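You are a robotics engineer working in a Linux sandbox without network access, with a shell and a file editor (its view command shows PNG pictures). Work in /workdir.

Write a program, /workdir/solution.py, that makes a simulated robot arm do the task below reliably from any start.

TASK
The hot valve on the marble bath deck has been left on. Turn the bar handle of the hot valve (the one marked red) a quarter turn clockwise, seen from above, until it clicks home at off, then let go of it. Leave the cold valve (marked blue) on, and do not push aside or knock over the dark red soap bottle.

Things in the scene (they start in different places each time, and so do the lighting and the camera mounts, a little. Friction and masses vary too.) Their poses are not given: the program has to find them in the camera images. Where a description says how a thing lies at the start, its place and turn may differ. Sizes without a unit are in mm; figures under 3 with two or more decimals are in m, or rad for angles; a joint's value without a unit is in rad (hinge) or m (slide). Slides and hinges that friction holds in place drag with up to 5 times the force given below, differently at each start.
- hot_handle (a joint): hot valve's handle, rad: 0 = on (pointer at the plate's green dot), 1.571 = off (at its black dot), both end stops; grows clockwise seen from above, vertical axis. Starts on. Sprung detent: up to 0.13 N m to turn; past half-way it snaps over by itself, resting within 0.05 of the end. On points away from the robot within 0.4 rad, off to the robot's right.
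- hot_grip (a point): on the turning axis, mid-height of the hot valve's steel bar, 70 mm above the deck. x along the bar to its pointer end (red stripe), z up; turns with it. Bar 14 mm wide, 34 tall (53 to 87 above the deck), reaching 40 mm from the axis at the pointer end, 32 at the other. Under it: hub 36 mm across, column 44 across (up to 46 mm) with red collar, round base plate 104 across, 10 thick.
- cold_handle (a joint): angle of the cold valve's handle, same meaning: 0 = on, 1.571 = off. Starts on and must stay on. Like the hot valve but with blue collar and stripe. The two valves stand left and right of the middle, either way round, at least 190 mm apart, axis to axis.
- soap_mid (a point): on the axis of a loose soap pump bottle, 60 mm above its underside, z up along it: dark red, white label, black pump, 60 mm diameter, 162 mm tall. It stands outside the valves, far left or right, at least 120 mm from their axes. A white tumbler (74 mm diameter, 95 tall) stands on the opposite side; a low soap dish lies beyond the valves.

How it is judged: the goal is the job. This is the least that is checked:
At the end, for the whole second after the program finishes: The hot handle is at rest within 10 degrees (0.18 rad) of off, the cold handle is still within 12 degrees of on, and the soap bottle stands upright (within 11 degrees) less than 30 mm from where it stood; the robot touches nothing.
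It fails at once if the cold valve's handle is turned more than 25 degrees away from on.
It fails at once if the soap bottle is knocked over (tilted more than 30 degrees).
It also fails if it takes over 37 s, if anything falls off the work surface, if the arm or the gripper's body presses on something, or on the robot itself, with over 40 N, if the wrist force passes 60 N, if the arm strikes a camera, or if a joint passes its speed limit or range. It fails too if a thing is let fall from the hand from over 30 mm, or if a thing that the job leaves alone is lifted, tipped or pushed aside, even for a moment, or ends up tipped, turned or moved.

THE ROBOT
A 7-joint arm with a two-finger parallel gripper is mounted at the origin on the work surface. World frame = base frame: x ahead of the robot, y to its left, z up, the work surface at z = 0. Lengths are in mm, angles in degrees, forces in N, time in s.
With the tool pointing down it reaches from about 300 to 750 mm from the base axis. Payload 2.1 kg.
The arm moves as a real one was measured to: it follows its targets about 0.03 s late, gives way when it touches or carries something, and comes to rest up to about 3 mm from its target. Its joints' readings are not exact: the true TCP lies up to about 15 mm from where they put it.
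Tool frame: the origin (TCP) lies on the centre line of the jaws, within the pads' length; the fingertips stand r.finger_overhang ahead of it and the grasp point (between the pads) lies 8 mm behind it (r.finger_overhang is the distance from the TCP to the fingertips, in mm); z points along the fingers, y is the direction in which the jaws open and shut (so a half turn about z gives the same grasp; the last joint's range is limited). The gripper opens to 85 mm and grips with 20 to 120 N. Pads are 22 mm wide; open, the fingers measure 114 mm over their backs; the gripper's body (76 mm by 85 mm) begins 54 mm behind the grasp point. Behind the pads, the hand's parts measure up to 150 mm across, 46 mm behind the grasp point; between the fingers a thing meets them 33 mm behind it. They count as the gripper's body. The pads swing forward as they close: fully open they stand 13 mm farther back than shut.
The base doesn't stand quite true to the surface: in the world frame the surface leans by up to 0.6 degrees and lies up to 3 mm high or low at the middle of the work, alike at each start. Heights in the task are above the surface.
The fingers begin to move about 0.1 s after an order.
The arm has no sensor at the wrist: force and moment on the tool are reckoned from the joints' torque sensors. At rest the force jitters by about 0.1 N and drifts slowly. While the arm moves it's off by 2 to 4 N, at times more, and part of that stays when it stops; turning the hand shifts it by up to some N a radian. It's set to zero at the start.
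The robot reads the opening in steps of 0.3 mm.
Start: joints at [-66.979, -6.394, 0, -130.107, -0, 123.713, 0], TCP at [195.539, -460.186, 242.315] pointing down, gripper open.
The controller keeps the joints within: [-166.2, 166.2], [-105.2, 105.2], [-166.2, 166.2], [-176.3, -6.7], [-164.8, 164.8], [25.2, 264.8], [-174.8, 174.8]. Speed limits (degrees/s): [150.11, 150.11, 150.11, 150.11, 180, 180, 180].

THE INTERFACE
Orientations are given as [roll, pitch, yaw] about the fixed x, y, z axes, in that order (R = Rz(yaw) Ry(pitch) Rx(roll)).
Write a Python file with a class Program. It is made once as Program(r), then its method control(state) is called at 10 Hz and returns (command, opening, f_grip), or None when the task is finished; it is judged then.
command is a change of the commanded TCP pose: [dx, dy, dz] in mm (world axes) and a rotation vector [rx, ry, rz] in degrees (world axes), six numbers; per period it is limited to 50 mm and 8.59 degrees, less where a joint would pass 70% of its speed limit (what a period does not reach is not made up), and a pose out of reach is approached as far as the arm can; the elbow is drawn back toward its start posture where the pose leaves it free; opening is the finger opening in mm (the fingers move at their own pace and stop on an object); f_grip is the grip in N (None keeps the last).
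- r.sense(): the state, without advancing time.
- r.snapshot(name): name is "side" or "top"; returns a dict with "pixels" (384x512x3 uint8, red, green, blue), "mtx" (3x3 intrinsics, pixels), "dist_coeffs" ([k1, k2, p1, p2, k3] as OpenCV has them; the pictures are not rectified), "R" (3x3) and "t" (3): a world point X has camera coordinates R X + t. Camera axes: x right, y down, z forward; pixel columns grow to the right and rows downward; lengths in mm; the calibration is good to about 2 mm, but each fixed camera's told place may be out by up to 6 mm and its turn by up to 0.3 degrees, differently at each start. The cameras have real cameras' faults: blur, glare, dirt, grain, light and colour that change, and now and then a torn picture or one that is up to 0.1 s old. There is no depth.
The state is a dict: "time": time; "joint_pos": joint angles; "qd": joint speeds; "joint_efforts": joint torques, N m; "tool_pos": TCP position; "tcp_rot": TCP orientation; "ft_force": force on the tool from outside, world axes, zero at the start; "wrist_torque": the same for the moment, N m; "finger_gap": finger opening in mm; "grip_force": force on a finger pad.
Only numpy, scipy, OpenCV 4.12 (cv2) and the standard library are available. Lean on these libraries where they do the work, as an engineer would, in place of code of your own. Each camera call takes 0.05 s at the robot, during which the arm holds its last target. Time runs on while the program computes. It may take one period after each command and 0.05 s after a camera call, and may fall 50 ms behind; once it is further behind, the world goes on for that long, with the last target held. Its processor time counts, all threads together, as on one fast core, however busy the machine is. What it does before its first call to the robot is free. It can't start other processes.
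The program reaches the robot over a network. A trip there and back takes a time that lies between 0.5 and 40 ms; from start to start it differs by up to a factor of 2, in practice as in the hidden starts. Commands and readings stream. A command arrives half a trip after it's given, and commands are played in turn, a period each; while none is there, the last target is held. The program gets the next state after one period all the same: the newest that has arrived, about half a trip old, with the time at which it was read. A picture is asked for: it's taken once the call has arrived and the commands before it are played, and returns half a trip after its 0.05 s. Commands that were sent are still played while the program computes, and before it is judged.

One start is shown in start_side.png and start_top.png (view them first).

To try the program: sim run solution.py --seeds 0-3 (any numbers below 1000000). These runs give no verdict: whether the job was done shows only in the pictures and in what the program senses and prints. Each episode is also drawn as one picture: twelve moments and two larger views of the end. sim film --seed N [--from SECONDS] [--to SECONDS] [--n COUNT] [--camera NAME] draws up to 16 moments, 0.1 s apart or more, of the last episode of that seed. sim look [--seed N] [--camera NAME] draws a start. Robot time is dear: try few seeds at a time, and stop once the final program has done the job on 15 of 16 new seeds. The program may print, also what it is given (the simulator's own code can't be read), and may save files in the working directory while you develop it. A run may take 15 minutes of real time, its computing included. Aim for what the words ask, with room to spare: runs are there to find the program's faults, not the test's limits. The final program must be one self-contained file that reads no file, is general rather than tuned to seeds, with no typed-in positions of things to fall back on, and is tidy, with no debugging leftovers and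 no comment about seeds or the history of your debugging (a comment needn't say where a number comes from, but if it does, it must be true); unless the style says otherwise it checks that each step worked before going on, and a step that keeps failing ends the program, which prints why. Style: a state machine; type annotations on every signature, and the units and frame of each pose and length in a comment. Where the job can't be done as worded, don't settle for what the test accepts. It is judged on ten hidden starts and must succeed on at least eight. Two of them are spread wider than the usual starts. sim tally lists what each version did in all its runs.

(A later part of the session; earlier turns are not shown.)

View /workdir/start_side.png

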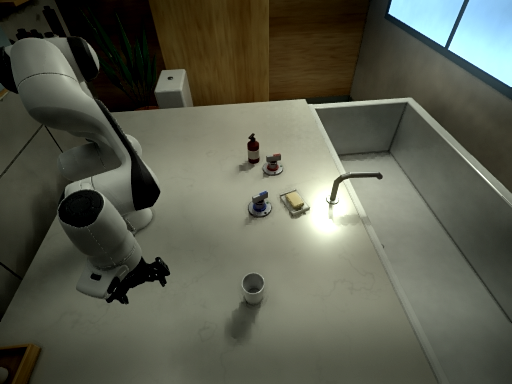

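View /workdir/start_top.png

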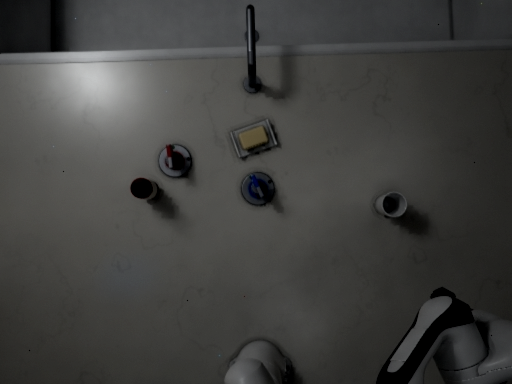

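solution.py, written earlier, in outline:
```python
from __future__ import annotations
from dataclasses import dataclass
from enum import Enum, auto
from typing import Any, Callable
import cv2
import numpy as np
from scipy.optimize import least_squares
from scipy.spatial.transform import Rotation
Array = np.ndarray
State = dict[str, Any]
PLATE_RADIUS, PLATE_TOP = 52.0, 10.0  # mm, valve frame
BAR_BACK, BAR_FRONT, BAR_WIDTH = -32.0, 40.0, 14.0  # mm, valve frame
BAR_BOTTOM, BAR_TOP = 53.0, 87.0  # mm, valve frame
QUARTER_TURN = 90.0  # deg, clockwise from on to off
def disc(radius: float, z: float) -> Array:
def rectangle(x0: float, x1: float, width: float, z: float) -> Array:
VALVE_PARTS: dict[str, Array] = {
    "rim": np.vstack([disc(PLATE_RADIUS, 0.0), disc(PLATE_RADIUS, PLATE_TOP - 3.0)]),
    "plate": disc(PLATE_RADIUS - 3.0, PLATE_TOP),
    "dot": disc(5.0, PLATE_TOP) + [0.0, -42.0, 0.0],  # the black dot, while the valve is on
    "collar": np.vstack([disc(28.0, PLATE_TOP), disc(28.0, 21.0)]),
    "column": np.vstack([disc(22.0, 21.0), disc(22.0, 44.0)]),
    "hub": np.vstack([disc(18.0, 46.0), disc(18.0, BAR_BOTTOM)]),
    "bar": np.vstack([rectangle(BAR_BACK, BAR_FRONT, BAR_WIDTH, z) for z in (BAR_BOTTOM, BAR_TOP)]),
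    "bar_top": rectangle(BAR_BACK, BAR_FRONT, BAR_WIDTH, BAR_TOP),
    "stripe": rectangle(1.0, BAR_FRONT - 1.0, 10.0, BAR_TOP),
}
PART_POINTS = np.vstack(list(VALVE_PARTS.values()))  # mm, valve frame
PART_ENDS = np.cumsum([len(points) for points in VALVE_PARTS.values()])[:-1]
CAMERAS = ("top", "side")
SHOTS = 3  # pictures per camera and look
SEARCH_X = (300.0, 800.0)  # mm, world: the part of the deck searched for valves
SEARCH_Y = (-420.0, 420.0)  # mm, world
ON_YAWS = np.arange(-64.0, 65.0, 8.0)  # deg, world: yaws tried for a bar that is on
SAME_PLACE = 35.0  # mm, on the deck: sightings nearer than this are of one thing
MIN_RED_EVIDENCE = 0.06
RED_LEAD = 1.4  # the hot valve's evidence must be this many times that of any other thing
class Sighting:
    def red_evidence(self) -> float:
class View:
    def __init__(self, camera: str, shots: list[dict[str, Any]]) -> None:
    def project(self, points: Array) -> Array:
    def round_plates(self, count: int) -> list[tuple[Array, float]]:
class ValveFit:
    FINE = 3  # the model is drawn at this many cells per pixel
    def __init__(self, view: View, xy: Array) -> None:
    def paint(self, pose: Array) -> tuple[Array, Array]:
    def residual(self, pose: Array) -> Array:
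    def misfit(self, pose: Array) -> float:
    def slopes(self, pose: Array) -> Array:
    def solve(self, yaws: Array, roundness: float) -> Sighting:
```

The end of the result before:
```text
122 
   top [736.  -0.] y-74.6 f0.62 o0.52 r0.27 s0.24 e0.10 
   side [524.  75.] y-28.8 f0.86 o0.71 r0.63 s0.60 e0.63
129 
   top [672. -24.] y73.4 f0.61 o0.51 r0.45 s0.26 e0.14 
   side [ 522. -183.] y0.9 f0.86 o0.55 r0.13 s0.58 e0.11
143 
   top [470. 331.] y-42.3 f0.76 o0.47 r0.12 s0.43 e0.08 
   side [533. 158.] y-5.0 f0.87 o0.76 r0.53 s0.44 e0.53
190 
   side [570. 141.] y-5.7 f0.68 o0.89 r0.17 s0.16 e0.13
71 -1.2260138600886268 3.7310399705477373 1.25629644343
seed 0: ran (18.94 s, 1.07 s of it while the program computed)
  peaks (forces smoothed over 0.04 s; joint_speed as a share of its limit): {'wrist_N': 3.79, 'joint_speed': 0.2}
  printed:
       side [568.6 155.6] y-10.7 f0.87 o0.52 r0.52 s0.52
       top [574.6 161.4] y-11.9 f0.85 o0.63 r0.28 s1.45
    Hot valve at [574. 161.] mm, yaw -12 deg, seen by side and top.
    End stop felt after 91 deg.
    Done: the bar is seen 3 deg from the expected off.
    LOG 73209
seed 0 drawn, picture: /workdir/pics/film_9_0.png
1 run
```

```bash
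cd /workdir; cat > pl.py <<'E'
import pickle,sys,numpy as np
from solution import *
np.set_printoptions(precision=1,suppress=True,linewidth=200)
d=pickle.load(open(f'data/run{sys.argv[1]}.pkl','rb'))
for ph,st,o,fz,mz in d['log']:
    if ph in('TRAVEL','LOWER','RISE') and round(st['time']*10)%5:continue
    print('%5.1f %-8s'%(st['time'],ph),st['tool_pos'],st['tcp_rot'],'F',st['ft_force']-fz,'M %5.2f %5.2f %5.2f'%(*st['wrist_torque'][:2],st['wrist_torque'][2]-mz),'gap %.1f gf %.0f'%(st['finger_gap'],st['grip_force']),None if o is None else (o[0][[0,1,2,5]],o[1]))
E
python3 pl.py 0
```

View /workdir/pics/film_9_0.png

```text
  0.0 LOOK     [ 195.3 -459.6  241.6] [180.    0.1 -67. ] F [0. 0. 0.] M -0.00 -0.00 -0.00 gap 85.4 gf 0 (array([0., 0., 0., 0.]), 85.0)
  1.5 TRAVEL   [ 195.5 -459.5  241.6] [180.    0.1 -67. ] F [-0.7 -0.3  0.3] M -0.05  0.09 -0.01 gap 85.1 gf 0 (array([ 2.6,  4.2, -0. ,  0.4]), 70.0)
  2.0 TRAVEL   [ 223.  -416.1  241.3] [179.9   0.3 -62.7] F [-2.2 -0.5 -0.9] M -0.07  0.40  0.02 gap 70.0 gf 0 (array([10.5, 17.1, -0.2,  1.5]), 70.0)
  2.5 TRAVEL   [ 287.  -312.4  240.4] [179.8   0.1 -53.4] F [-4.3 -0.7 -0.3] M -0.08  0.72  0.07 gap 70.0 gf 0 (array([16. , 26.2, -0.2,  2.3]), 70.0)
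  3.0 TRAVEL   [ 370.7 -172.   238.8] [179.8  -0.1 -40.9] F [-2.6  0.2 -0.9] M  0.07  0.48  0.09 gap 70.0 gf 0 (array([18. , 29.5, -0.3,  2.6]), 70.0)
  3.5 TRAVEL   [457.6 -26.6 237.9] [-179.9   -0.1  -28.2] F [-5.8 -0.3 -1.7] M -0.09  1.09  0.21 gap 70.0 gf 0 (array([16. , 26.2, -0.2,  2.3]), 70.0)
  4.0 TRAVEL   [529.6  90.1 236.2] [-179.7   -0.2  -17.9] F [-6.6 -1.7 -0.7] M -0.31  1.18  0.23 gap 70.0 gf 0 (array([10.5, 17.1, -0.2,  1.5]), 70.0)
  4.5 TRAVEL   [569.2 153.8 235.7] [-179.8   -0.   -12.4] F [-6.5 -2.2 -0.1] M -0.38  1.15  0.23 gap 70.0 gf 0 (array([ 2.6,  4.2, -0. ,  0.4]), 70.0)
  5.0 LOWER    [574.8 159.9 234.9] [179.9  -0.  -11.9] F [0. 0. 0.] M -0.25  1.27  0.00 gap 70.0 gf 0 (array([-0. ,  0. , -2.4,  0. ]), 70.0)
  5.5 LOWER    [573.2 160.5 190.1] [-179.9    0.4  -11.8] F [ 1.2 -0.1  0.9] M -0.23  1.05 -0.04 gap 70.0 gf 0 (array([ -0.1,   0.2, -16.6,   0. ]), 70.0)
  6.0 LOWER    [573.2 161.2 122.1] [-179.9    0.3  -11.7] F [1.2 1.3 0.4] M  0.01  1.04 -0.02 gap 70.0 gf 0 (array([-0. ,  0. , -2.4,  0. ]), 70.0)
  6.3 STRADDLE [573.8 160.8 118.4] [179.9   0.1 -11.8] F [0. 0. 0.] M -0.07  0.95  0.00 gap 70.0 gf 0 (array([ 0. ,  0. , -0.6, -0. ]), 70.0)
  6.4 STRADDLE [573.8 160.9 118.2] [179.9   0.1 -11.8] F [-0.1 -0.2  0.5] M -0.11  0.95 -0.01 gap 70.0 gf 0 (array([ 0. ,  0. , -1.7, -0. ]), 70.0)
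  6.5 STRADDLE [573.8 160.8 117.9] [179.8   0.1 -11.8] F [-0.3 -0.6  0.7] M -0.15  0.98 -0.01 gap 70.0 gf 0 (array([ 0. ,  0. , -2.7, -0. ]), 70.0)
  6.6 STRADDLE [573.5 160.6 116.4] [179.8   0.1 -11.8] F [-0.9  0.1  1.5] M -0.01  1.07  0.03 gap 70.0 gf 0 (array([ 0. ,  0. , -3.6, -0. ]), 70.0)
  6.7 STRADDLE [573.4 160.7 112.7] [179.8   0.1 -11.8] F [-0.4 -0.5  0.2] M -0.18  1.02  0.01 gap 70.0 gf 0 (array([ 0.1,  0. , -4.2, -0. ]), 70.0)
  6.8 STRADDLE [573.5 160.7 108. ] [179.8   0.1 -11.8] F [-0.8 -0.4 -0.7] M -0.19  1.09  0.02 gap 70.0 gf 0 (array([ 0.1,  0. , -4.6, -0. ]), 70.0)
  6.9 STRADDLE [573.7 160.7 103.4] [179.8   0.1 -11.8] F [-0.7 -0.1  1.4] M -0.03  1.04  0.02 gap 70.0 gf 0 (array([ 0.1,  0. , -4.7, -0. ]), 70.0)
  7.0 STRADDLE [573.7 160.8  99. ] [179.8   0.1 -11.8] F [-0.5 -1.6 -0.6] M -0.37  1.04 -0.02 gap 70.0 gf 0 (array([ 0.1,  0. , -4.6, -0. ]), 70.0)
  7.1 STRADDLE [573.7 160.8  94.2] [179.8   0.1 -11.8] F [-0.9  0.5  1.9] M  0.09  1.06  0.05 gap 70.0 gf 0 (array([ 0.1,  0. , -4.2, -0. ]), 70.0)
  7.2 STRADDLE [573.8 160.9  89.7] [179.9   0.1 -11.8] F [ 0.4  0.4 -0.1] M -0.00  0.86 -0.01 gap 70.0 gf 0 (array([ 0. ,  0. , -3.6, -0. ]), 70.0)
  7.3 STRADDLE [573.9 160.9  85.9] [179.9   0.1 -11.8] F [-1.3 -1.7  0.1] M -0.36  1.16  0.00 gap 70.0 gf 0 (array([ 0. ,  0. , -2.7, -0. ]), 70.0)
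  7.4 STRADDLE [574.  160.9  83. ] [179.9   0.1 -11.8] F [ 0.1 -2.1  0. ] M -0.44  0.92 -0.04 gap 70.0 gf 0 (array([ 0. ,  0. , -1.7, -0. ]), 70.0)
  7.5 STRADDLE [574.1 160.9  81.1] [179.9   0.1 -11.8] F [1.1 0.2 1.1] M -0.00  0.74 -0.06 gap 70.0 gf 0 (array([ 0. ,  0. , -0.6, -0. ]), 70.0)
  7.6 STRADDLE [574.1 160.9  80.2] [179.9   0.1 -11.8] F [0.7 0.7 0.3] M  0.08  0.82 -0.02 gap 70.0 gf 0 (array([0., 0., 0., 0.]), 70.0)
  7.7 STRADDLE [574.2 161.   80.1] [179.9   0.1 -11.8] F [ 1.   0.9 -0. ] M  0.08  0.78 -0.03 gap 70.0 gf 0 (array([0., 0., 0., 0.]), 70.0)
  7.8 STRADDLE [574.2 161.   80. ] [179.9   0.1 -11.8] F [1.  0.9 0.4] M  0.09  0.75 -0.03 gap 70.0 gf 0 (array([0., 0., 0., 0.]), 70.0)
  7.9 STRADDLE [574.2 161.   79.9] [179.9   0.1 -11.8] F [1.4 0.9 0.1] M  0.08  0.70 -0.05 gap 70.0 gf 0 (array([0., 0., 0., 0.]), 70.0)
  8.0 GRIP     [574.2 161.   79.8] [179.9   0.1 -11.8] F [0. 0. 0.] M  0.08  0.73  0.00 gap 70.0 gf 0 (array([0., 0., 0., 0.]), 67.0)
  8.1 GRIP     [574.2 161.   79.7] [179.9   0.1 -11.8] F [ 0.1  0.1 -0. ] M  0.11  0.72  0.01 gap 70.0 gf 0 (array([0., 0., 0., 0.]), 64.0)
  8.2 GRIP     [574.2 161.   79.6] [179.9   0.1 -11.8] F [-0.2 -0.3  0.4] M  0.04  0.76  0.02 gap 66.9 gf 0 (array([-0., -0.,  0.,  0.]), 61.0)
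  8.3 GRIP     [574.2 161.   79.6] [179.9   0.1 -11.8] F [-0.5 -0.5  0.9] M  0.02  0.80  0.02 gap 64.1 gf 0 (array([-0., -0.,  0.,  0.]), 58.0)
  8.4 GRIP     [574.2 161.   79.5] [179.9   0.1 -11.8] F [-0.8 -0.5  0.8] M  0.02  0.85  0.03 gap 61.0 gf 0 (array([-0., -0.,  0.,  0.]), 55.0)
  8.5 GRIP     [574.2 161.   79.5] [179.9   0.1 -11.8] F [-0.4 -0.3  0.7] M  0.05  0.78  0.02 gap 58.0 gf 0 (array([-0., -0.,  0.,  0.]), 52.0)
  8.6 GRIP     [574.2 161.   79.4] [179.9   0.1 -11.8] F [-0.7 -0.6  0.5] M -0.00  0.84  0.03 gap 54.9 gf 0 (array([-0., -0.,  0.,  0.]), 49.0)
  8.7 GRIP     [574.2 161.   79.4] [179.9   0.1 -11.8] F [-0.6 -0.5  0.7] M  0.01  0.83  0.03 gap 52.1 gf 0 (array([-0., -0.,  0.,  0.]), 46.0)
  8.8 GRIP     [574.3 161.   79.3] [179.9   0.1 -11.8] F [-0.8 -0.4  0.6] M  0.02  0.85  0.03 gap 49.0 gf 0 (array([-0., -0.,  0.,  0.]), 43.0)
  8.9 GRIP     [574.3 161.   79.3] [179.9   0.1 -11.8] F [-0.9 -0.5  0.6] M  0.02  0.86  0.03 gap 45.9 gf 0 (array([-0., -0.,  0.,  0.]), 40.0)
  9.0 GRIP     [574.3 161.   79.3] [179.9   0.1 -11.8] F [-1.1 -0.9  0.7] M -0.06  0.91  0.04 gap 43.1 gf 0 (array([-0., -0.,  0.,  0.]), 37.0)
  9.1 GRIP     [574.3 161.   79.2] [179.9   0.1 -11.8] F [-1.4 -0.9  0.7] M -0.05  0.95  0.05 gap 40.0 gf 0 (array([-0., -0.,  0.,  0.]), 34.0)
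  9.2 GRIP     [574.3 161.   79.2] [179.9   0.1 -11.8] F [-1.4 -1.   0.9] M -0.05  0.95  0.06 gap 37.0 gf 0 (array([-0., -0.,  0.,  0.]), 31.0)
  9.3 GRIP     [574.3 161.   79.2] [179.9   0.1 -11.8] F [-1.2 -0.9  1.1] M -0.03  0.91  0.06 gap 33.9 gf 0 (array([-0., -0.,  0.,  0.]), 28.0)
  9.4 GRIP     [574.3 161.   79.1] [179.9   0.1 -11.8] F [-1.4 -1.   0.9] M -0.04  0.95  0.06 gap 31.1 gf 0 (array([-0., -0.,  0.,  0.]), 25.0)
  9.5 GRIP     [574.3 161.   79.1] [179.9   0.1 -11.8] F [-1.  -1.1  0.7] M -0.09  0.89  0.03 gap 28.0 gf 0 (array([-0., -0.,  0.,  0.]), 22.0)
  9.6 GRIP     [574.3 161.   79.1] [179.9   0.1 -11.8] F [-1.3 -1.1  0.8] M -0.10  0.94  0.05 gap 24.9 gf 0 (array([-0., -0.,  0.,  0.]), 19.0)
  9.7 GRIP     [574.3 161.   79.1] [179.9   0.1 -11.8] F [-1.3 -1.4  0.8] M -0.14  0.92  0.03 gap 22.1 gf 0 (array([-0., -0.,  0.,  0.]), 16.0)
  9.8 GRIP     [574.3 161.   79.1] [179.9   0.1 -11.8] F [-1.2 -1.5  0.9] M -0.15  0.92  0.04 gap 19.0 gf 0 (array([-0., -0.,  0.,  0.]), 13.0)
  9.9 GRIP     [574.3 161.   79.1] [179.9   0.1 -11.8] F [-1.4 -1.6  1.1] M -0.15  0.92  0.03 gap 16.0 gf 0 (array([-0., -0.,  0.,  0.]), 10.0)
 10.0 GRIP     [574.4 161.3  79.2] [179.9   0.  -11.8] F [-3.3 -2.6  0.8] M -0.55  1.38  0.11 gap 13.7 gf 21 (array([-0.1, -0.1,  0. ,  0. ]), 7.0)
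 10.1 GRIP     [574.4 161.2  79.2] [179.9   0.  -11.8] F [-2.9 -1.5  1.3] M -0.21  1.34  0.09 gap 13.7 gf 21 (array([-0.1, -0. ,  0. ,  0. ]), 4.0)
 10.2 GRIP     [574.4 161.2  79.2] [179.9   0.  -11.8] F [-2.9 -1.7  1. ] M -0.26  1.32  0.09 gap 13.7 gf 21 (array([0., 0., 0., 0.]), 0.0)
 10.3 TURN     [574.4 161.2  79.3] [179.9   0.  -11.8] F [-2.1 -1.9  0.5] M -0.28  1.14  0.06 gap 13.2 gf 55 (array([-0. , -0. ,  0. , -0.5]), 0.0)
 10.4 TURN     [574.4 161.2  79.3] [179.9   0.1 -12. ] F [-2.1 -1.2  0.5] M -0.21  1.16  0.09 gap 13.2 gf 55 (array([-0., -0.,  0., -1.]), 0.0)
 10.5 TURN     [574.3 161.3  79.3] [180.    0.1 -13. ] F [-2.7 -0.6  0.1] M -0.12  1.22  0.15 gap 13.2 gf 55 (array([-0. , -0. ,  0. , -1.5]), 0.0)
 10.6 TURN     [574.3 161.3  79.3] [180.    0.1 -14.4] F [-0.9 -1.2  0.6] M -0.12  0.86  0.07 gap 13.2 gf 55 (array([-0., -0.,  0., -2.]), 0.0)
 10.7 TURN     [574.4 161.4  79.3] [180.    0.1 -16.3] F [-2.2 -0.1  0.8] M  0.13  1.06  0.15 gap 13.2 gf 55 (array([-0. , -0. ,  0. , -2.2]), 0.0)
 10.8 TURN     [574.4 161.5  79.3] [-180.     0.1  -18.4] F [-1.4  0.3  1.3] M  0.25  0.89  0.14 gap 13.2 gf 55 (array([-0. ,  0. ,  0. , -2.2]), 0.0)
 10.9 TURN     [574.4 161.6  79.3] [-180.     0.1  -20.6] F [-1.7  0.4 -1.8] M  0.20  1.03  0.17 gap 13.2 gf 55 (array([-0. ,  0. ,  0. , -2.2]), 0.0)
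 11.0 TURN     [574.4 161.6  79.3] [-180.     0.1  -22.8] F [-1.   0.3 -0.9] M  0.26  0.86  0.13 gap 13.2 gf 55 (array([-0. ,  0. ,  0. , -2.2]), 0.0)
 11.1 TURN     [574.4 161.7  79.3] [-180.     0.1  -25. ] F [-1.6 -0.1 -0.4] M  0.27  0.91  0.15 gap 13.2 gf 55 (array([-0. , -0. ,  0. , -2.2]), 0.0)
 11.2 TURN     [574.5 161.8  79.3] [-179.9    0.1  -27.2] F [-0.9  0.2 -2.1] M  0.34  0.75  0.13 gap 13.2 gf 55 (array([-0. ,  0. ,  0. , -2.2]), 0.0)
 11.3 TURN     [574.5 161.9  79.3] [-179.9    0.1  -29.4] F [-0.6  0.5 -3.7] M  0.44  0.66  0.13 gap 13.2 gf 55 (array([-0. ,  0. ,  0. , -2.2]), 0.0)
 11.4 TURN     [574.6 162.   79.4] [-179.9    0.1  -31.6] F [ 1.4  1.3 -3.7] M  0.60  0.30  0.09 gap 13.2 gf 55 (array([ 0. ,  0. ,  0. , -2.2]), 0.0)
 11.5 TURN     [574.6 162.   79.4] [-179.9    0.1  -33.8] F [ 1.4  2.  -1.8] M  0.84  0.20  0.11 gap 13.2 gf 55 (array([ 0. ,  0. ,  0. , -2.2]), 0.0)
 11.6 TURN     [574.6 162.1  79.4] [-179.9    0.1  -36. ] F [ 0.6  1.  -2.3] M  0.69  0.33  0.09 gap 13.2 gf 55 (array([ 0. ,  0. ,  0. , -2.2]), 0.0)
 11.7 TURN     [574.7 162.2  79.4] [-179.9    0.1  -38.2] F [ 2.6  0.4 -3.1] M  0.60 -0.01 -0.01 gap 13.2 gf 55 (array([ 0. ,  0. ,  0. , -2.2]), 0.0)
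 11.8 TURN     [574.7 162.2  79.4] [-179.9    0.1  -40.4] F [ 2.4  1.3 -4.3] M  0.76  0.03  0.02 gap 13.2 gf 55 (array([ 0. ,  0. ,  0. , -2.2]), 0.0)
 11.9 TURN     [574.8 162.3  79.4] [-179.8    0.1  -42.6] F [ 3.7  2.3 -3.1] M  1.00 -0.27  0.01 gap 13.2 gf 55 (array([ 0.1,  0.1,  0. , -2.2]), 0.0)
 12.0 TURN     [574.8 162.4  79.4] [-179.8    0.1  -44.9] F [ 2.4  1.  -4.4] M  0.78  0.00 -0.02 gap 13.2 gf 55 (array([ 0. ,  0. ,  0. , -2.2]), 0.0)
 12.1 TURN     [574.9 162.4  79.4] [-179.8    0.1  -47.1] F [ 2.4  1.6 -3.2] M  0.93 -0.09 -0.01 gap 13.2 gf 55 (array([ 0. ,  0. ,  0. , -2.2]), 0.0)
 12.2 TURN     [574.9 162.5  79.4] [-179.8    0.1  -49.3] F [ 2.4  1.8 -2.6] M  0.99 -0.13 -0.01 gap 13.2 gf 55 (array([ 0. ,  0. ,  0. , -2.2]), 0.0)
 12.3 TURN     [575.  162.5  79.4] [-179.8    0.1  -51.5] F [ 2.4  2.4 -2. ] M  1.12 -0.18 -0.01 gap 13.2 gf 55 (array([ 0.1,  0.1,  0. , -2.2]), 0.0)
 12.4 TURN     [575.  162.6  79.4] [-179.8    0.1  -53.7] F [ 4.1  2.  -4.4] M  1.04 -0.42 -0.08 gap 13.2 gf 55 (array([ 0.1,  0.1,  0. , -2.2]), 0.0)
 12.5 TURN     [575.1 162.6  79.4] [-179.8    0.1  -55.9] F [ 4.   2.3 -4.1] M  1.11 -0.43 -0.08 gap 13.2 gf 55 (array([ 0.1,  0.1,  0. , -2.2]), 0.0)
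 12.6 TURN     [575.1 162.7  79.4] [-179.8    0.2  -58.1] F [ 2.7  1.5 -3.5] M  1.00 -0.27 -0.10 gap 13.2 gf 55 (array([ 0. ,  0. ,  0. , -2.2]), 0.0)
 12.7 TURN     [575.2 162.7  79.4] [-179.8    0.2  -60.3] F [ 3.4  1.9 -3.1] M  1.09 -0.43 -0.12 gap 13.2 gf 55 (array([ 0.1,  0.1,  0. , -2.2]), 0.0)
 12.8 TURN     [575.3 162.8  79.4] [-179.7    0.2  -62.5] F [ 5.1  0.7 -2.8] M  0.89 -0.76 -0.20 gap 13.2 gf 55 (array([ 0.2,  0. ,  0. , -2.2]), 0.0)
 12.9 TURN     [575.4 162.8  79.4] [-179.7    0.2  -64.7] F [ 3.9  0.5 -2.7] M  0.86 -0.58 -0.21 gap 13.2 gf 55 (array([ 0.1,  0. ,  0. , -2.2]), 0.0)
 13.0 TURN     [575.4 162.9  79.4] [-179.7    0.2  -66.9] F [ 4.4  1.  -3.3] M  0.96 -0.65 -0.20 gap 13.2 gf 55 (array([ 0.2,  0. ,  0. , -2.2]), 0.0)
 13.1 TURN     [575.5 162.9  79.4] [-179.7    0.2  -69.1] F [ 3.4  0.7 -3. ] M  0.90 -0.49 -0.22 gap 13.2 gf 55 (array([ 0.1,  0. ,  0. , -2.2]), 0.0)
 13.2 TURN     [575.6 162.9  79.4] [-179.7    0.2  -71.3] F [ 3.8  0.4 -3.2] M  0.86 -0.60 -0.24 gap 13.2 gf 55 (array([ 0.1,  0. ,  0. , -2.2]), 0.0)
 13.3 TURN     [575.7 162.9  79.4] [-179.7    0.2  -73.6] F [ 1.1  0.9 -2.7] M  0.95 -0.18 -0.23 gap 13.2 gf 55 (array([ 0. ,  0. ,  0. , -2.2]), 0.0)
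 13.4 TURN     [575.7 163.   79.4] [-179.7    0.2  -75.8] F [ 2.7  1.9 -3.5] M  1.11 -0.50 -0.20 gap 13.2 gf 55 (array([ 0.1,  0. ,  0. , -2.2]), 0.0)
 13.5 TURN     [575.8 163.   79.4] [-179.7    0.3  -78. ] F [ 3.9  2.2 -3.4] M  1.16 -0.74 -0.17 gap 13.2 gf 55 (array([ 0.1,  0.1,  0. , -2.2]), 0.0)
 13.6 TURN     [575.9 163.   79.4] [-179.7    0.3  -80.2] F [ 4.5 -2.2 -4.6] M  0.40 -0.81 -0.38 gap 13.2 gf 55 (array([ 0.2, -0.1,  0. , -2.2]), 0.0)
 13.7 TURN     [576.  163.   79.4] [-179.8    0.3  -82.4] F [ 6.   0.5 -3.9] M  0.87 -1.10 -0.23 gap 13.2 gf 55 (array([ 0.3,  0. ,  0. , -2.2]), 0.0)
 13.8 TURN     [576.1 163.   79.4] [-179.8    0.3  -84.6] F [ 3.1  0.1 -2.8] M  0.77 -0.65 -0.26 gap 13.2 gf 55 (array([ 0. ,  0. ,  0. , -2.2]), 0.0)
 13.9 TURN     [576.2 163.   79.4] [-179.8    0.3  -86.7] F [ 2.3 -0.5 -3.5] M  0.66 -0.51 -0.29 gap 13.2 gf 55 (array([ 0. , -0. ,  0. , -2.2]), 0.0)
 14.0 TURN     [576.2 163.   79.4] [-179.8    0.3  -88.9] F [ 4.3  1.5 -3.6] M  1.00 -0.92 -0.18 gap 13.2 gf 55 (array([ 0.2,  0.1,  0. , -2.2]), 0.0)
 14.1 TURN     [576.3 163.   79.4] [-179.8    0.3  -91.1] F [ 3.6  0.4 -3.4] M  0.73 -0.81 -0.23 gap 13.2 gf 55 (array([ 0.1,  0. ,  0. , -1. ]), 0.0)
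 14.2 TURN     [576.4 163.   79.4] [-179.8    0.3  -92.3] F [ 2.8 -0.3 -2.2] M  0.58 -0.73 -0.23 gap 13.2 gf 55 (array([ 0., -0.,  0., -1.]), 0.0)
 14.3 TURN     [576.4 163.   79.4] [-179.8    0.3  -93.4] F [ 3.7 -1.4 -3.4] M  0.37 -0.88 -0.25 gap 13.2 gf 55 (array([ 0.1, -0. ,  0. , -1. ]), 0.0)
 14.4 TURN     [576.4 163.   79.4] [-179.8    0.3  -94.4] F [ 4.4 -2.3 -3. ] M  0.19 -1.02 -0.24 gap 13.2 gf 55 (array([ 0.2, -0.1,  0. , -1. ]), 0.0)
 14.5 TURN     [576.5 163.   79.4] [-179.8    0.3  -95.4] F [ 3.4 -1.6 -1.9] M  0.25 -0.83 -0.23 gap 13.2 gf 55 (array([ 0.1, -0. ,  0. , -1. ]), 0.0)
 14.6 TURN     [576.5 163.   79.4] [-179.8    0.3  -96.4] F [ 3.8 -1.4 -3.8] M  0.33 -0.83 -0.22 gap 13.2 gf 55 (array([ 0.1, -0. ,  0. , -1. ]), 0.0)
 14.7 TURN     [576.6 163.   79.4] [-179.8    0.3  -97.4] F [ 3.2 -0.4 -3.4] M  0.48 -0.74 -0.19 gap 13.2 gf 55 (array([ 0.1, -0. ,  0. , -1. ]), 0.0)
 14.8 TURN     [576.6 163.   79.4] [-179.8    0.3  -98.4] F [ 4.1 -1.5 -2.3] M  0.24 -0.98 -0.20 gap 13.2 gf 55 (array([ 0.1, -0.1,  0. , -1. ]), 0.0)
 14.9 TURN     [576.7 163.   79.4] [-179.8    0.4  -99.4] F [ 4.2 -0.7 -3.1] M  0.37 -0.95 -0.15 gap 13.2 gf 55 (array([ 0.1, -0. ,  0. , -1. ]), 0.0)
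 15.0 TURN     [576.7 163.   79.4] [-179.8    0.4 -100.4] F [ 3.  -1.1 -2.2] M  0.27 -0.76 -0.17 gap 13.2 gf 55 (array([ 0.1, -0. ,  0. , -1. ]), 0.0)
 15.1 TURN     [576.7 163.   79.4] [-179.8    0.3 -101.1] F [ 1.5 -1.5 -1.2] M  0.15 -0.40  0.28 gap 13.2 gf 56 (array([ 0., -0.,  0., -1.]), 0.0)
 15.2 TURN     [576.7 163.   79.4] [-179.8    0.3 -101.8] F [ 3.7 -1.6 -1.2] M  0.12 -0.67  0.77 gap 13.2 gf 59 (array([ 0.1, -0. ,  0. , -1. ]), 0.0)
 15.3 TURN     [576.7 163.   79.4] [-179.8    0.3 -102.5] F [ 3.8 -1.4 -1.8] M  0.15 -0.57  1.16 gap 13.2 gf 65 (array([0., 0., 0., 0.]), 0.0)
 15.4 RELEASE  [576.7 163.   79.4] [-179.8    0.2 -102.6] F [ 3.5 -2.  -2.6] M  0.06 -0.45  1.17 gap 13.2 gf 66 (array([0., 0., 0., 0.]), 55.0)
 15.5 RELEASE  [576.7 162.9  79.4] [-179.9    0.2 -102.6] F [ 2.8 -2.1 -2.2] M  0.05 -0.34  1.15 gap 13.2 gf 66 (array([0., 0., 0., 0.]), 55.0)
 15.6 RELEASE  [577.  161.8  79.3] [-179.9    0.2 -103.7] F [ 7.9 -1.  -1.1] M -0.11 -0.67 -0.08 gap 26.3 gf 0 (array([0., 0., 0., 0.]), 55.0)
 15.7 RELEASE  [577.8 161.3  80. ] [-179.9    0.2 -103.6] F [ 8.6 -0.5 -0.7] M -0.01 -0.77 -0.07 gap 41.4 gf 0 (array([0., 0., 0., 0.]), 55.0)
 15.8 RELEASE  [577.6 161.9  80. ] [-180.     0.2 -103.5] F [ 5.9 -1.  -1.2] M -0.12 -0.29 -0.15 gap 54.6 gf 0 (array([0., 0., 0., 0.]), 55.0)
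 16.0 RISE     [577.8 161.9  80.2] [-179.9    0.2 -103.6] F [ 6.6 -0.6 -1.4] M -0.05 -0.43 -0.12 gap 54.9 gf 0 (array([-0. , -0. ,  6.7,  0. ]), 55.0)
 16.5 RISE     [578.7 162.3 142.9] [-179.8    0.3 -103.5] F [ 7.  -1.  -2.3] M -0.10 -0.46 -0.13 gap 54.9 gf 0 (array([-0. , -0. , 18.8,  0. ]), 55.0)
 17.0 RISE     [578.2 162.3 224.8] [-179.9    0.3 -103.5] F [ 6.6 -0.3  0.2] M -0.01 -0.46 -0.10 gap 54.9 gf 0 (array([-0. , -0. ,  6.7,  0. ]), 55.0)
 17.4 CHECK    [577.8 162.2 236. ] [ 180.     0.2 -103.5] F [ 6.5 -3.  -2.6] M -0.43 -0.37 -0.22 gap 54.9 gf 0 None
```

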